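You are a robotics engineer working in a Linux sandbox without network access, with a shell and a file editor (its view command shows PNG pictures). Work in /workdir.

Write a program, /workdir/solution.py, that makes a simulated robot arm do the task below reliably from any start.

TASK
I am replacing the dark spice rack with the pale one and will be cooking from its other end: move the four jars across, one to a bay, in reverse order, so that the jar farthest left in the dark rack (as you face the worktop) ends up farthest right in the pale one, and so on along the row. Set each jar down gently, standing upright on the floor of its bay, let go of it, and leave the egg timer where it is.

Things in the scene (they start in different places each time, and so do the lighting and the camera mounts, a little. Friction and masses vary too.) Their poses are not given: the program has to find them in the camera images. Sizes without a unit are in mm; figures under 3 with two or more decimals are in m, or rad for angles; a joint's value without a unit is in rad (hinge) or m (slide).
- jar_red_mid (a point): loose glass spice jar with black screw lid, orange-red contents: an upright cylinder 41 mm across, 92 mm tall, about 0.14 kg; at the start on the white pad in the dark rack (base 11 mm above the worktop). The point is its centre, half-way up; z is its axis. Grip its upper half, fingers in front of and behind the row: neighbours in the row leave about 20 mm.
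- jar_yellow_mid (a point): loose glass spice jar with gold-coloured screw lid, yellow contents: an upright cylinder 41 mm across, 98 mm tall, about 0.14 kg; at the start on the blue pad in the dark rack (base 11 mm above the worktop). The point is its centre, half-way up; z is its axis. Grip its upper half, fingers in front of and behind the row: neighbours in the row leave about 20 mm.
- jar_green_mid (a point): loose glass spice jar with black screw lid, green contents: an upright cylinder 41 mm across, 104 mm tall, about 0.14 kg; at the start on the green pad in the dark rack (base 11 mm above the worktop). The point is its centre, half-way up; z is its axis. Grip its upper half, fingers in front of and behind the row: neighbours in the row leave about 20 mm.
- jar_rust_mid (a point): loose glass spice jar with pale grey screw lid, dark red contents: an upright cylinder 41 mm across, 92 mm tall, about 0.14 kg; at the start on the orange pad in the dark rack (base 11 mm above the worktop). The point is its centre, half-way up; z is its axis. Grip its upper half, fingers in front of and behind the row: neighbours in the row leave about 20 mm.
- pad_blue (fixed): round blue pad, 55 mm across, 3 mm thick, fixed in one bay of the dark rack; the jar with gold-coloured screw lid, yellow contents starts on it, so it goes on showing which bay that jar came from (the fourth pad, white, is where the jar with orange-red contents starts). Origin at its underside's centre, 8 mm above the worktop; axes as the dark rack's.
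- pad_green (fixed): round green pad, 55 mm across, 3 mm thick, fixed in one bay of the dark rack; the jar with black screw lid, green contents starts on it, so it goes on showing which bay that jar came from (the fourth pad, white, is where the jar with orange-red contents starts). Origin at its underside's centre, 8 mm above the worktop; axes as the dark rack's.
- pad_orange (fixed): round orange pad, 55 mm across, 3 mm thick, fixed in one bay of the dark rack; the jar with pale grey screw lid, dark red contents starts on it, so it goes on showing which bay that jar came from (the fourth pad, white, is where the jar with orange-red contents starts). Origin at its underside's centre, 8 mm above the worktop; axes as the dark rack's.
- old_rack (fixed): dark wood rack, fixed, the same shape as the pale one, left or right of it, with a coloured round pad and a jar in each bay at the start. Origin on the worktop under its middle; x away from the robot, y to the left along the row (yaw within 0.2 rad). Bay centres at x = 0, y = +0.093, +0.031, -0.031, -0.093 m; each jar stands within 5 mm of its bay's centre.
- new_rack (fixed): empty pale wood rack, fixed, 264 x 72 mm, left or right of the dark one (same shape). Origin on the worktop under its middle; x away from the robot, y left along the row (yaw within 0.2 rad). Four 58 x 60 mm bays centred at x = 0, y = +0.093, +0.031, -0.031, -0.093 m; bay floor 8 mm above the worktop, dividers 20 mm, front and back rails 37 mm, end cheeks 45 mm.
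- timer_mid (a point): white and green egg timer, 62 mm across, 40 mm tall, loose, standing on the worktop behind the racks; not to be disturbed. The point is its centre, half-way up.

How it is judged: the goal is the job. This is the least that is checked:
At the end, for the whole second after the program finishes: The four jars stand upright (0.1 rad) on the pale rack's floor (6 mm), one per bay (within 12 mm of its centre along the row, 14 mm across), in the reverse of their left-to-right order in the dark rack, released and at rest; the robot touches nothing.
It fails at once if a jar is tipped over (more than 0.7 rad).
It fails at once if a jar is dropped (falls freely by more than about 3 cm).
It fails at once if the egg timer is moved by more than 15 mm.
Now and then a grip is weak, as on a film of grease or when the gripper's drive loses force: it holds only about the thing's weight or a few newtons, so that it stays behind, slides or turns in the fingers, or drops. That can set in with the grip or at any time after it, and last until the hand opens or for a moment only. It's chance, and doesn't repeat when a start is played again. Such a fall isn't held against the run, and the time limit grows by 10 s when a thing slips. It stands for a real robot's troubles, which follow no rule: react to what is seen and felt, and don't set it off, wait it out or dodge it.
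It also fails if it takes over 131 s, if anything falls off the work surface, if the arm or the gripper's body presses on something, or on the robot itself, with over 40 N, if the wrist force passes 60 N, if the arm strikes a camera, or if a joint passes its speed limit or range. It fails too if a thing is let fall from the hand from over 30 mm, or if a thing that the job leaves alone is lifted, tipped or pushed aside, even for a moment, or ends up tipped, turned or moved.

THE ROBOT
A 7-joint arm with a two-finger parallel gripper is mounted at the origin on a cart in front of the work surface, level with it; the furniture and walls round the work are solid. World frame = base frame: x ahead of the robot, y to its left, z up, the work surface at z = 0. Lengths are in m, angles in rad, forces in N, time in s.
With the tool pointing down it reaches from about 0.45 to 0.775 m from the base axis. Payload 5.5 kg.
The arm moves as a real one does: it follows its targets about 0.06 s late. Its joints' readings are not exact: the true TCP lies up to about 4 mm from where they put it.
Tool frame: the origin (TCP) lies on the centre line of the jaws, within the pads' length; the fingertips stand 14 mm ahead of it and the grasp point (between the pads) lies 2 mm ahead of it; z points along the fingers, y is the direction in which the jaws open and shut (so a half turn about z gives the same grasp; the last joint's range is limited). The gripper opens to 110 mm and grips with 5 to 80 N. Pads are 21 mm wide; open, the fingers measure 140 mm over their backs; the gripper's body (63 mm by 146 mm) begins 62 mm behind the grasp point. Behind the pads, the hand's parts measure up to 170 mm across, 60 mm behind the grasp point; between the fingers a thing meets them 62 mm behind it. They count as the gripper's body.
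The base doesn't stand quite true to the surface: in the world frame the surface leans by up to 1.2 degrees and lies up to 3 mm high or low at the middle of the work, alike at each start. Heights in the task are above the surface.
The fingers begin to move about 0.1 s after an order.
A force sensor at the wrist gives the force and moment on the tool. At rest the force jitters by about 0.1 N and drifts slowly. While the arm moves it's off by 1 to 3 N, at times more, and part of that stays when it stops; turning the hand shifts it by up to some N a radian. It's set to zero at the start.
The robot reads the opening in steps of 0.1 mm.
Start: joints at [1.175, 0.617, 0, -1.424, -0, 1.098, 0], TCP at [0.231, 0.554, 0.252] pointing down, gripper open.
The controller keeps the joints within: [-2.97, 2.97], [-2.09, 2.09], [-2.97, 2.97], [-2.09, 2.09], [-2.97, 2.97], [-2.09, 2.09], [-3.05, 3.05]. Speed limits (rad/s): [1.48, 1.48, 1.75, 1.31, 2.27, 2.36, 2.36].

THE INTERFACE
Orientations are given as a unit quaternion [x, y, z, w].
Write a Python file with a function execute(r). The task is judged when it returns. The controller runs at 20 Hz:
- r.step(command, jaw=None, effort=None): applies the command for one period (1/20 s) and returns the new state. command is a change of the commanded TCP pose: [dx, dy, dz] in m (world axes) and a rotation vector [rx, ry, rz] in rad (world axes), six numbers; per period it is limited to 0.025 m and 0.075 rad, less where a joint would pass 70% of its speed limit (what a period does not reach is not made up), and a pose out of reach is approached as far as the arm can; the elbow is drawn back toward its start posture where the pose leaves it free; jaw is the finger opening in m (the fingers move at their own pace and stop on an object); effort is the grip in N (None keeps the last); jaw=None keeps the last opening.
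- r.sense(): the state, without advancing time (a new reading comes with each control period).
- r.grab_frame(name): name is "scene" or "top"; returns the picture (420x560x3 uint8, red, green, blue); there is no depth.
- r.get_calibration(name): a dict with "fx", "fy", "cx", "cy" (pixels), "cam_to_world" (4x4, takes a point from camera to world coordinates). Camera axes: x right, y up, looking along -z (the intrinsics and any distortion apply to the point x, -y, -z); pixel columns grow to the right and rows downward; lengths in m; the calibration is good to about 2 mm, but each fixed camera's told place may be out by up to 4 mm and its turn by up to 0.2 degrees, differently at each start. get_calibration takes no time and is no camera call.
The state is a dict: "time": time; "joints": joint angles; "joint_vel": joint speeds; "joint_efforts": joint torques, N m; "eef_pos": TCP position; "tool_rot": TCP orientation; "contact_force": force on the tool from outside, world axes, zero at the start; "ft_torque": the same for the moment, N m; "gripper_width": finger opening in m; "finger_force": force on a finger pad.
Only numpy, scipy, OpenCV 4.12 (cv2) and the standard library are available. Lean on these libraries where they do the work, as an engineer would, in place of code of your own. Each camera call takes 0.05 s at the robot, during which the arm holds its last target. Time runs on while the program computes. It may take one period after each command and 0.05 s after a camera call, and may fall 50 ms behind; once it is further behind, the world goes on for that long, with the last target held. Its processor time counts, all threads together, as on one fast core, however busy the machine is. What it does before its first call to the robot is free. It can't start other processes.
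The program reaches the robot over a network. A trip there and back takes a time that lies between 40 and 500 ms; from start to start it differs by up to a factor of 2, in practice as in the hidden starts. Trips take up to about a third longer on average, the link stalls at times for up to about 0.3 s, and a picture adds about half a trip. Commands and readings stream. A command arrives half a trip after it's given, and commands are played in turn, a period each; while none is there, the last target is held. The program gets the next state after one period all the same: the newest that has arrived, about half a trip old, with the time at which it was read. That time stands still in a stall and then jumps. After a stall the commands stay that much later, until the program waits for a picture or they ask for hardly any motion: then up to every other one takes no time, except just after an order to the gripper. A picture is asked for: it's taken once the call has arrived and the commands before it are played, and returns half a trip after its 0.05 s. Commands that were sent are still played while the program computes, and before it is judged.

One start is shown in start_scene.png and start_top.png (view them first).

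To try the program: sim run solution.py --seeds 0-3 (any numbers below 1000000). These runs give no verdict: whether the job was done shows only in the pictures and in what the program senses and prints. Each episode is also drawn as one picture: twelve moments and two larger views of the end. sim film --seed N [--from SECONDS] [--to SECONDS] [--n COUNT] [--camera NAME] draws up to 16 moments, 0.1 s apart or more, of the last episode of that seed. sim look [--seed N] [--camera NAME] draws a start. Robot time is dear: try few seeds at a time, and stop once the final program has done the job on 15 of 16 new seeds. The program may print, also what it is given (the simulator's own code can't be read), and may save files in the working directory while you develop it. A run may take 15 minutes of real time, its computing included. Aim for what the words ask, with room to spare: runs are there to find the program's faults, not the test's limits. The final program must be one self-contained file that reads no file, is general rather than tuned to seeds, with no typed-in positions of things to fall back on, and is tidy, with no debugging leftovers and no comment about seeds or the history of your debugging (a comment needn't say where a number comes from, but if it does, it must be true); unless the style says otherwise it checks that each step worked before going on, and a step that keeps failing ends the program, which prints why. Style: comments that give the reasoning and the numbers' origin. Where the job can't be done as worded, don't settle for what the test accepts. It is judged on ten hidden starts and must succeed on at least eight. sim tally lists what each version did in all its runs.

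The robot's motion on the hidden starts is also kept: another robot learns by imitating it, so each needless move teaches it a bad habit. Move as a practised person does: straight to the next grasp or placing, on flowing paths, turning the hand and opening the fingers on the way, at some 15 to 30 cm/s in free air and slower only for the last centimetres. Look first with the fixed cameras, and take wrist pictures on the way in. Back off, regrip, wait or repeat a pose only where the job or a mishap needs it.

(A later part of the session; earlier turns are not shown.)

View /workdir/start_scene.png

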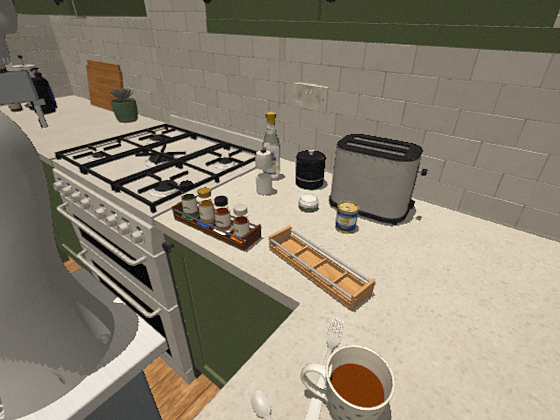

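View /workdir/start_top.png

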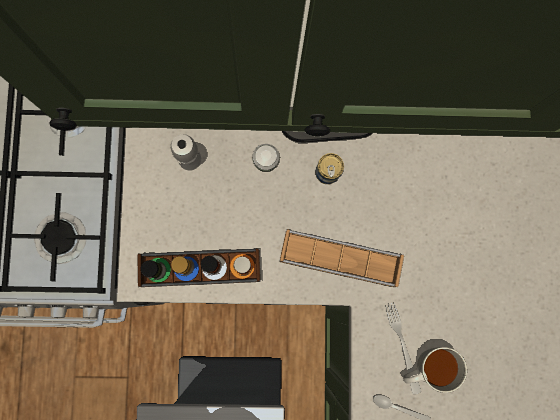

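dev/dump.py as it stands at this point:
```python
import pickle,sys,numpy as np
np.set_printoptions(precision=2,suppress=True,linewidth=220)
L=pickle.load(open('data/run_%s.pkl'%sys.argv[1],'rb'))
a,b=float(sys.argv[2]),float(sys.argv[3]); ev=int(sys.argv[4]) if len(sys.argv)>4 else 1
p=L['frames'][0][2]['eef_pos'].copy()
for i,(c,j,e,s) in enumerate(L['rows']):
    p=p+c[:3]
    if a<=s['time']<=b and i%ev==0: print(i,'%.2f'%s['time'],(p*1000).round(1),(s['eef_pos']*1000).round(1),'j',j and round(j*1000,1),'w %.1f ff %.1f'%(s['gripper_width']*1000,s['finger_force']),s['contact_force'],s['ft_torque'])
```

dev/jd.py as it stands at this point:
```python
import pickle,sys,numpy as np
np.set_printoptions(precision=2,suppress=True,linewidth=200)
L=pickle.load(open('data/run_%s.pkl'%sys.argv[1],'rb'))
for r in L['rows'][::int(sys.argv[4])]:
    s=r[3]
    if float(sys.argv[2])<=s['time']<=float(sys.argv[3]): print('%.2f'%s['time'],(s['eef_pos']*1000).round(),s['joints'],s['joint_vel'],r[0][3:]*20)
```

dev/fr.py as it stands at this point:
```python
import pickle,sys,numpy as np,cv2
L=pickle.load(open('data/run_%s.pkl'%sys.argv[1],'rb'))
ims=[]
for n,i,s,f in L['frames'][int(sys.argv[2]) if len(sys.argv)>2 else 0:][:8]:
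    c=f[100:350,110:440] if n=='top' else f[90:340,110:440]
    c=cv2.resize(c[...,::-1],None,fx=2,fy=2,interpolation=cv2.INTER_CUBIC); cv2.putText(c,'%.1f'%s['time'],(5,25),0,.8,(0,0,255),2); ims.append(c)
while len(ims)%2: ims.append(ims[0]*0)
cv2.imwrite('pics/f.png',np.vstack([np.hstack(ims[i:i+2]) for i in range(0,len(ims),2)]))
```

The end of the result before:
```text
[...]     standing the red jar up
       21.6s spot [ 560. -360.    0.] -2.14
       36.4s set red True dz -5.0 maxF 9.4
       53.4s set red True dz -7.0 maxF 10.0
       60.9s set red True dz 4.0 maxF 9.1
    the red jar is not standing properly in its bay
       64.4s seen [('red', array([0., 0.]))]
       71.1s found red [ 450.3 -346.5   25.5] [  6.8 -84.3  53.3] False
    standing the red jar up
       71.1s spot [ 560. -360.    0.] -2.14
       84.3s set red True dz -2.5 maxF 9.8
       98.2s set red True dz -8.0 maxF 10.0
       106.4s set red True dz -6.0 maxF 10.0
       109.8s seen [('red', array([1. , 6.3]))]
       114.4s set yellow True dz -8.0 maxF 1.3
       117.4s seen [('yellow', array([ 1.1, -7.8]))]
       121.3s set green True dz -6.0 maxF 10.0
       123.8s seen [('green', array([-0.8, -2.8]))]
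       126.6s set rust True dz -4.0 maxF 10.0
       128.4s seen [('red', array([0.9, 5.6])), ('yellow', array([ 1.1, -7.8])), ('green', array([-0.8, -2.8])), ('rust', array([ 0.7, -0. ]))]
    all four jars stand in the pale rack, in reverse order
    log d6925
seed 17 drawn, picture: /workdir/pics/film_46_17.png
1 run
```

```bash
cd /workdir; python3 dev/dump.py 9fabb 42 45 3; python3 dev/jd.py d6925 0 64 16; sim film --seed 17 --from 34 --to 62 --n 16; python3 dev/fr.py d6925 4
```

View /workdir/pics/f.png

```text
804 42.09 [ 502.  -132.1   91.4] [ 522.6 -133.9   90.4] j None w 39.7 ff 15.0 [ 0.48 -0.03 -1.31] [-0.02  0.02  0.02]
807 42.25 [ 502.  -132.1   90.8] [ 522.6 -133.9   89.8] j None w 39.7 ff 15.0 [ 0.71 -0.19 -0.54] [-0.02  0.02  0.01]
810 42.40 [ 502.  -132.1   90.1] [ 522.6 -133.8   89.2] j None w 39.7 ff 15.0 [ 0.72  0.22 -1.25] [-0.04  0.07  0.01]
813 42.54 [ 502.  -132.1   89.2] [ 522.6 -133.8   88.5] j None w 39.7 ff 15.0 [ 0.61  0.32 -0.82] [-0.07  0.14  0.01]
816 42.70 [ 502.  -132.1   88.2] [ 522.6 -133.7   87.5] j None w 39.7 ff 15.0 [ 0.41  0.36 -0.49] [-0.11  0.24  0.01]
819 42.84 [ 502.  -132.1   87.1] [ 522.6 -133.7   86.5] j None w 39.7 ff 15.0 [ 0.34 -0.31 -1.13] [-0.17  0.35  0.01]
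822 42.99 [ 502.  -132.1   86.1] [ 522.5 -133.7   85.4] j None w 39.7 ff 15.0 [ 0.69  0.3  -1.38] [-0.24  0.49  0.02]
825 43.15 [ 502.  -132.    85.2] [ 522.4 -133.8   84.3] j None w 39.7 ff 15.0 [-0.04 -0.24 -0.88] [-0.29  0.62  0.01]
828 43.30 [ 502.  -132.    84.4] [ 522.4 -133.9   83.5] j None w 39.7 ff 15.9 [1.19 0.38 1.35] [-0.28  0.46  0.05]
831 43.45 [ 502.  -132.    83.8] [ 522.7 -133.9   82.9] j None w 39.7 ff 16.7 [1.42 0.4  3.66] [-0.26  0.31  0.09]
834 43.59 [ 502.  -132.    83.2] [ 522.8 -133.9   82.5] j None w 39.7 ff 19.2 [2.56 1.85 9.67] [-0.12 -0.3   0.17]
837 43.67 [ 502.  -132.    82.9] [ 523.  -133.8   82.3] j None w 39.7 ff 21.0 [ 2.27  2.37 14.85] [-0.03 -0.7   0.19]
840 43.90 [ 502.  -132.    82.6] [ 523.1 -133.8   81.9] j None w 39.7 ff 20.3 [ 2.56  1.85 13.77] [-0.11 -0.6   0.17]
843 44.05 [ 502.  -132.    82.5] [ 523.  -133.8   81.6] j None w 39.7 ff 19.5 [ 2.59  1.76 10.66] [-0.14 -0.37  0.16]
846 44.20 [ 502.  -132.    79.1] [ 523.  -133.8   81.5] j None w 39.7 ff 19.8 [ 2.29  1.66 12.05] [-0.13 -0.44  0.15]
849 44.34 [ 502.  -131.8   65.9] [ 523.  -133.8   80.8] j None w 39.7 ff 20.0 [ 3.22  2.17 13.32] [-0.   -0.5   0.17]
0.64 [231. 554. 252.] [ 1.17  0.62  0.   -1.42  0.    1.1  -0.  ] [ 0.  0. -0.  0.  0.  0.  0.] [ 0. -0.  0.]
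1.43 [299. 438. 227.] [ 0.98  0.51 -0.01 -1.68  0.01  0.95 -0.26] [-0.39 -0.14 -0.01 -0.36  0.01 -0.22 -0.56] [ 0.01 -0.    0.21]
2.24 [411. 249. 186.] [ 0.56  0.47 -0.02 -1.87  0.02  0.79 -0.88] [-0.57  0.08 -0.   -0.04  0.02 -0.13 -0.81] [ 0.01 -0.    0.21]
3.04 [484. 125.  96.] [ 0.25  0.67 -0.01 -1.84  0.03  0.63 -1.29] [-0.01  0.36  0.02 -0.01 -0.   -0.36 -0.02] [ 0. -0.  0.]
3.85 [485. 125.  73.] [ 0.25  0.72 -0.   -1.83  0.03  0.58 -1.29] [-0. -0.  0. -0. -0.  0.  0.] [-0. -0.  0.]
4.64 [483. 111. 190.] [ 0.22  0.49 -0.   -1.82  0.02  0.82 -1.33] [-0.26 -0.2  -0.02 -0.09  0.01  0.11 -0.32] [-0.   -0.    0.07]
5.44 [465. -79. 191.] [-0.15  0.45 -0.03 -1.89  0.04  0.8  -1.79] [-0.49  0.04 -0.04  0.06  0.03  0.02 -0.61] [-0.   -0.    0.06]
6.24 [ 448. -247.  189.] [-0.47  0.53 -0.05 -1.76  0.06  0.85 -2.17] [-0.22  0.09 -0.    0.16 -0.    0.06 -0.22] [0. 0. 0.]
7.04 [ 449. -296.  126.] [-0.56  0.68 -0.04 -1.7   0.05  0.76 -2.25] [-0.08  0.28  0.03  0.04 -0.   -0.24 -0.06] [0. 0. 0.]
7.84 [ 449. -299.  100.] [-0.58  0.73 -0.02 -1.7   0.05  0.72 -2.25] [-0.03  0.01  0.03  0.02  0.    0.02 -0.02] [0.1 0.  0. ]
8.64 [ 449. -299.   98.] [-0.69  0.78  0.06 -1.62  0.11  0.84 -2.34] [-0.26  0.15  0.18  0.22  0.17  0.36 -0.23] [0.56 0.02 0.  ]
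9.44 [ 449. -299.   93.] [-0.89  0.99  0.19 -1.36  0.26  1.25 -2.51] [-0.14  0.26  0.1   0.3   0.11  0.44 -0.09] [0.27 0.01 0.  ]
10.24 [ 449. -299.   91.] [-0.94  1.09  0.22 -1.23  0.3   1.41 -2.53] [-0.01  0.03  0.01  0.04  0.01  0.05 -0.  ] [0.01 0.   0.  ]
11.04 [ 449. -298.   70.] [-0.94  1.13  0.22 -1.22  0.29  1.4  -2.54] [ 0.    0.02 -0.    0.01 -0.   -0.01 -0.  ] [0. 0. 0.]
11.85 [ 449. -298.   78.] [-0.94  1.12  0.23 -1.22  0.29  1.41 -2.54] [-0.01 -0.16  0.02 -0.05  0.01  0.11  0.05] [0. 0. 0.]
12.64 [ 449. -299.  111.] [-0.95  1.06  0.23 -1.24  0.3   1.44 -2.52] [ 0.   -0.01 -0.   -0.01 -0.   -0.01  0.  ] [-0.03 -0.   -0.  ]
13.44 [ 449. -299.  113.] [-0.92  1.01  0.21 -1.3   0.27  1.36 -2.51] [ 0.07 -0.17 -0.05 -0.18 -0.07 -0.26  0.04] [-0.35 -0.02 -0.  ]
14.24 [ 449. -299.  118.] [-0.78  0.8   0.12 -1.54  0.16  1.   -2.4 ] [ 0.27 -0.25 -0.17 -0.32 -0.21 -0.49  0.24] [-0.46 -0.02 -0.  ]
15.04 [ 449. -299.  121.] [-0.63  0.7   0.02 -1.68  0.04  0.79 -2.25] [ 0.08 -0.04 -0.06 -0.06 -0.07 -0.1   0.09] [-0.08 -0.   -0.  ]
15.84 [ 449. -299.  123.] [-0.6   0.69  0.   -1.7   0.02  0.76 -2.22] [-0. -0.  0.  0. -0.  0.  0.] [0. 0. 0.]
16.63 [ 449. -203.  154.] [-0.44  0.56  0.01 -1.84  0.01  0.75 -2.05] [ 0.35 -0.14  0.02 -0.25 -0.01 -0.11  0.37] [0. 0. 0.]
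17.66 [453. -77. 167.] [-0.2   0.47  0.03 -1.94  0.    0.73 -1.77] [ 0.57 -0.16  0.03 -0.14 -0.01  0.    0.7 ] [ 0.    0.   -0.13]
18.48 [421. 143. 195.] [ 0.28  0.39  0.05 -1.97 -0.01  0.77 -1.12] [ 0.59 -0.03  0.03  0.07 -0.02  0.1   0.86] [ 0.    0.   -0.23]
19.26 [347. 343. 222.] [ 0.71  0.43  0.08 -1.82 -0.03  0.88 -0.47] [ 0.38  0.08  0.04  0.21 -0.01  0.11  0.51] [ 0.    0.   -0.18]
20.07 [246. 528. 248.] [ 1.08  0.58  0.08 -1.5  -0.05  1.05 -0.01] [ 0.31  0.21 -0.01  0.42 -0.01  0.21  0.31] [ 0.  0. -0.]
21.91 [235. 547. 251.] [ 1.12  0.6   0.06 -1.45 -0.04  1.07  0.01] [-0.12 -0.11 -0.03 -0.22  0.03 -0.1  -0.16] [-0.   -0.    0.01]
22.69 [336. 381. 230.] [ 0.83  0.45  0.02 -1.76 -0.    0.92 -0.37] [-0.47 -0.15 -0.06 -0.32  0.04 -0.17 -0.66] [-0.   -0.    0.14]
23.51 [421. 173. 205.] [ 0.41  0.39 -0.03 -1.93  0.03  0.81 -0.99] [-0.55  0.   -0.06 -0.1   0.04 -0.1  -0.82] [-0.   -0.    0.18]
24.31 [460. -44. 181.] [-0.05  0.45 -0.06 -1.92  0.06  0.77 -1.65] [-0.59  0.14 -0.01  0.12  0.02 -0.01 -0.76] [-0.   -0.    0.16]
25.12 [ 453. -262.  156.] [-0.49  0.61 -0.05 -1.74  0.06  0.8  -2.18] [-0.43  0.24  0.02  0.27 -0.01  0.03 -0.45] [-0.   -0.    0.04]
25.91 [ 449. -294.   56.] [-0.57  0.81 -0.03 -1.71  0.06  0.63 -2.25] [-0.01 -0.    0.01  0.   -0.02  0.    0.01] [0. 0. 0.]
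26.71 [ 449. -294.   54.] [-0.57  0.81 -0.02 -1.71  0.05  0.63 -2.24] [-0.01  0.01  0.01 -0.   -0.01 -0.01  0.01] [0. 0. 0.]
27.50 [ 449. -294.   52.] [-0.58  0.82 -0.01 -1.71  0.04  0.62 -2.23] [-0.01  0.01  0.01  0.   -0.01 -0.01  0.01] [0. 0. 0.]
28.31 [ 449. -294.   50.] [-0.58  0.82 -0.01 -1.71  0.03  0.62 -2.23] [-0.    0.01  0.01  0.   -0.01 -0.01  0.01] [0. 0. 0.]
29.11 [ 449. -294.   47.] [-0.58  0.83 -0.   -1.71  0.03  0.61 -2.22] [-0.    0.01  0.01  0.   -0.01 -0.    0.  ] [0. 0. 0.]
29.92 [ 449. -294.   48.] [-0.59  0.82 -0.   -1.71  0.02  0.62 -2.22] [-0.    0.    0.    0.01 -0.    0.02  0.  ] [0. 0. 0.]
30.72 [ 449. -295.  109.] [-0.59  0.71  0.   -1.71  0.02  0.73 -2.22] [-0.   -0.34 -0.    0.02 -0.01  0.37  0.  ] [ 0. -0.  0.]
31.51 [ 456. -300.  163.] [-0.59  0.63 -0.   -1.67  0.02  0.85 -2.2 ] [ 0.04  0.09 -0.04  0.16  0.03  0.07  0.18] [ 0.    0.01 -0.9 ]
32.32 [ 509. -333.  163.] [-0.51  0.75 -0.12 -1.45  0.11  0.95 -1.7 ] [ 0.01  0.12 -0.03  0.21  0.03  0.1   0.33] [ 0.    0.   -0.01]
33.11 [ 544. -340.  131.] [-0.51  0.86 -0.09 -1.34  0.1   0.95 -1.62] [ 0.06  0.42  0.06  0.35 -0.02 -0.07  0.12] [0. 0. 0.]
33.90 [ 574. -339.   59.] [-0.42  1.03 -0.13 -1.23  0.01  0.9  -1.5 ] [ 0.32  0.16 -0.25  0.05 -0.27 -0.04  0.36] [-0.06  0.04  0.  ]
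34.72 [ 574. -339.   39.] [-0.37  1.07 -0.16 -1.21 -0.05  0.89 -1.42] [-0.01  0.01  0.02  0.   -0.03 -0.01  0.02] [0. 0. 0.]
35.51 [ 574. -339.   31.] [-0.38  1.08 -0.14 -1.21 -0.07  0.88 -1.41] [-0.01  0.02  0.02  0.01 -0.02 -0.01  0.01] [0. 0. 0.]
36.31 [ 574. -339.   24.] [-0.39  1.09 -0.13 -1.21 -0.08  0.87 -1.4 ] [-0.01  0.01  0.01  0.   -0.01 -0.    0.01] [0. 0. 0.]
37.12 [ 573. -339.   24.] [-0.4   1.09 -0.12 -1.21 -0.09  0.87 -1.39] [-0.03 -0.01  0.03 -0.01  0.   -0.01 -0.02] [ 0.14 -0.09 -0.  ]
37.91 [ 569. -346.   26.] [-0.56  1.07  0.02 -1.23  0.    0.85 -1.56] [-0.43 -0.    0.36 -0.01  0.26 -0.01 -0.43] [ 0.5  -0.32 -0.  ]
38.69 [ 563. -356.   29.] [-0.9   1.15  0.29 -1.18  0.22  0.94 -1.9 ] [-0.29  0.16  0.23  0.12  0.21  0.19 -0.32] [ 0.2  -0.13 -0.  ]
39.49 [ 560. -360.   25.] [-1.    1.24  0.37 -1.11  0.32  1.03 -2.03] [-0.03  0.06  0.02  0.04  0.06  0.05 -0.07] [ 0.01 -0.   -0.  ]
40.31 [ 560. -360.   23.] [-1.    1.25  0.36 -1.1   0.34  1.04 -2.05] [ 0.01 -0.   -0.02 -0.    0.02  0.   -0.01] [0. 0. 0.]
41.12 [ 560. -361.   64.] [-1.    1.17  0.35 -1.13  0.36  1.08 -2.03] [-0.01 -0.27  0.   -0.08  0.03  0.15  0.1 ] [-0.  0. -0.]
41.90 [ 560. -361.   82.] [-1.    1.14  0.35 -1.14  0.37  1.1  -2.02] [ 0.01 -0.   -0.01 -0.    0.01 -0.   -0.  ] [-0.01  0.   -0.01]
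42.72 [ 560. -361.   82.] [-0.99  1.13  0.33 -1.15  0.38  1.08 -2.01] [ 0.01 -0.03 -0.02 -0.04  0.02 -0.05  0.03] [-0.03  0.03 -0.08]
43.51 [ 559. -362.   82.] [-0.98  1.09  0.31 -1.22  0.4   1.   -1.96] [ 0.03 -0.08 -0.05 -0.13  0.03 -0.17  0.13] [-0.09  0.09 -0.25]
44.32 [ 559. -362.   82.] [-0.91  0.99  0.24 -1.35  0.42  0.81 -1.75] [ 0.17 -0.14 -0.16 -0.18  0.01 -0.27  0.42] [-0.13  0.23 -0.51]
45.10 [ 559. -362.   82.] [-0.66  0.91 -0.01 -1.43  0.38  0.68 -1.19] [ 0.45 -0.02 -0.46  0.05 -0.13  0.07  1.  ] [ 0.    0.42 -0.81]
45.91 [ 559. -363.   82.] [-0.42  1.04 -0.29 -1.17  0.29  1.05 -0.31] [-0.01  0.3  -0.11  0.58  0.01  0.78  1.02] [ 0.33  0.37 -0.95]
46.72 [ 558. -364.   82.] [-0.59  1.27 -0.21 -0.73  0.41  1.57  0.39] [-0.27  0.18  0.22  0.29  0.22  0.32  0.68] [ 0.34  0.07 -0.68]
47.51 [ 558. -364.   82.] [-0.77  1.3  -0.03 -0.74  0.56  1.59  0.75] [-0.17 -0.04  0.19 -0.18  0.13 -0.15  0.25] [ 0.19 -0.05 -0.39]
48.31 [ 557. -365.   82.] [-0.91  1.27  0.12 -0.91  0.64  1.43  0.88] [-0.13 -0.04  0.16 -0.18  0.06 -0.17  0.08] [ 0.07 -0.04 -0.17]
49.11 [ 557. -365.   82.] [-0.99  1.25  0.22 -1.01  0.66  1.33  0.92] [-0.07 -0.01  0.1  -0.06 -0.02 -0.08  0.03] [ 0.02 -0.01 -0.04]
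49.91 [ 557. -365.   82.] [-1.03  1.25  0.28 -1.03  0.63  1.29  0.94] [-0.03  0.01  0.06 -0.01 -0.04 -0.02  0.02] [ 0. -0. -0.]
50.72 [ 557. -365.   82.] [-1.05  1.26  0.32 -1.03  0.59  1.28  0.95] [-0.02  0.01  0.04 -0.   -0.04 -0.01  0.02] [0. 0. 0.]
51.51 [ 557. -365.   66.] [-1.06  1.29  0.34 -1.02  0.57  1.27  0.95] [-0.01  0.02  0.03  0.01 -0.03 -0.01  0.01] [0. 0. 0.]
52.32 [ 557. -365.   58.] [-1.06  1.31  0.36 -1.01  0.55  1.26  0.96] [-0.01  0.02  0.02  0.01 -0.02 -0.01  0.  ] [0. 0. 0.]
53.12 [ 557. -365.   50.] [-1.07  1.32  0.37 -1.    0.53  1.25  0.96] [-0.    0.02  0.01  0.01 -0.01 -0.    0.  ] [0. 0. 0.]
53.92 [ 557. -365.   48.] [-1.07  1.33  0.38 -1.    0.52  1.25  0.96] [-0.   -0.    0.01 -0.   -0.01 -0.    0.01] [-0.01  0.01  0.  ]
54.71 [ 557. -365.   50.] [-1.07  1.32  0.38 -1.02  0.51  1.23  0.97] [ 0.03 -0.05 -0.02 -0.05 -0.04 -0.06  0.03] [-0.18  0.12  0.  ]
55.52 [ 558. -364.   53.] [-1.    1.21  0.31 -1.1   0.43  1.11  1.05] [ 0.2  -0.22 -0.18 -0.17 -0.17 -0.24  0.2 ] [-0.5   0.32  0.  ]
56.32 [ 559. -362.   58.] [-0.74  1.04  0.1  -1.22  0.23  0.93  1.31] [ 0.34 -0.11 -0.27 -0.07 -0.27 -0.12  0.36] [-0.26  0.17  0.  ]
57.10 [ 560. -361.   62.] [-0.58  1.01 -0.03 -1.24  0.09  0.9   1.49] [ 0.08 -0.01 -0.06 -0.   -0.09 -0.    0.11] [-0.03  0.02  0.  ]
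57.92 [ 560. -361.   63.] [-0.56  1.01 -0.04 -1.24  0.06  0.9   1.53] [-0.01 -0.    0.02 -0.   -0.02  0.    0.01] [0. 0. 0.]
58.71 [ 560. -361.   64.] [-0.56  1.01 -0.02 -1.24  0.04  0.9   1.54] [-0.01 -0.    0.01 -0.   -0.01  0.    0.01] [-0.   -0.    0.07]
59.51 [ 513. -366.  136.] [-0.65  0.83  0.04 -1.38 -0.02  0.94  1.27] [-0.39 -0.4   0.22 -0.52 -0.19 -0.12 -1.08] [-0.   -0.01  0.45]
60.31 [ 453. -383.   89.] [-0.77  0.84  0.09 -1.52 -0.08  0.79  0.88] [ 0.02  0.08 -0.03 -0.    0.01 -0.08 -0.05] [0. 0. 0.]
61.11 [ 453. -383.   75.] [-0.76  0.86  0.07 -1.52 -0.06  0.77  0.86] [ 0.02  0.   -0.02  0.    0.02 -0.   -0.02] [ 0.  0. -0.]
61.90 [ 454. -363.  149.] [-0.72  0.72  0.06 -1.55 -0.04  0.88  0.88] [ 0.24 -0.29 -0.01 -0.32  0.03 -0.03  0.25] [ 0.    0.   -0.06]
62.69 [ 467. -152.  155.] [-0.37  0.55  0.06 -1.84 -0.02  0.75  1.28] [ 0.54 -0.12  0.   -0.21  0.01 -0.1   0.61] [ 0.    0.   -0.06]
63.51 [481.  59. 150.] [ 0.07  0.55  0.06 -1.87 -0.03  0.72  1.76] [ 0.28  0.23 -0.01  0.03 -0.02 -0.21  0.3 ] [ 0.  0. -0.]
picture: /workdir/pics/part_2_17.png
```

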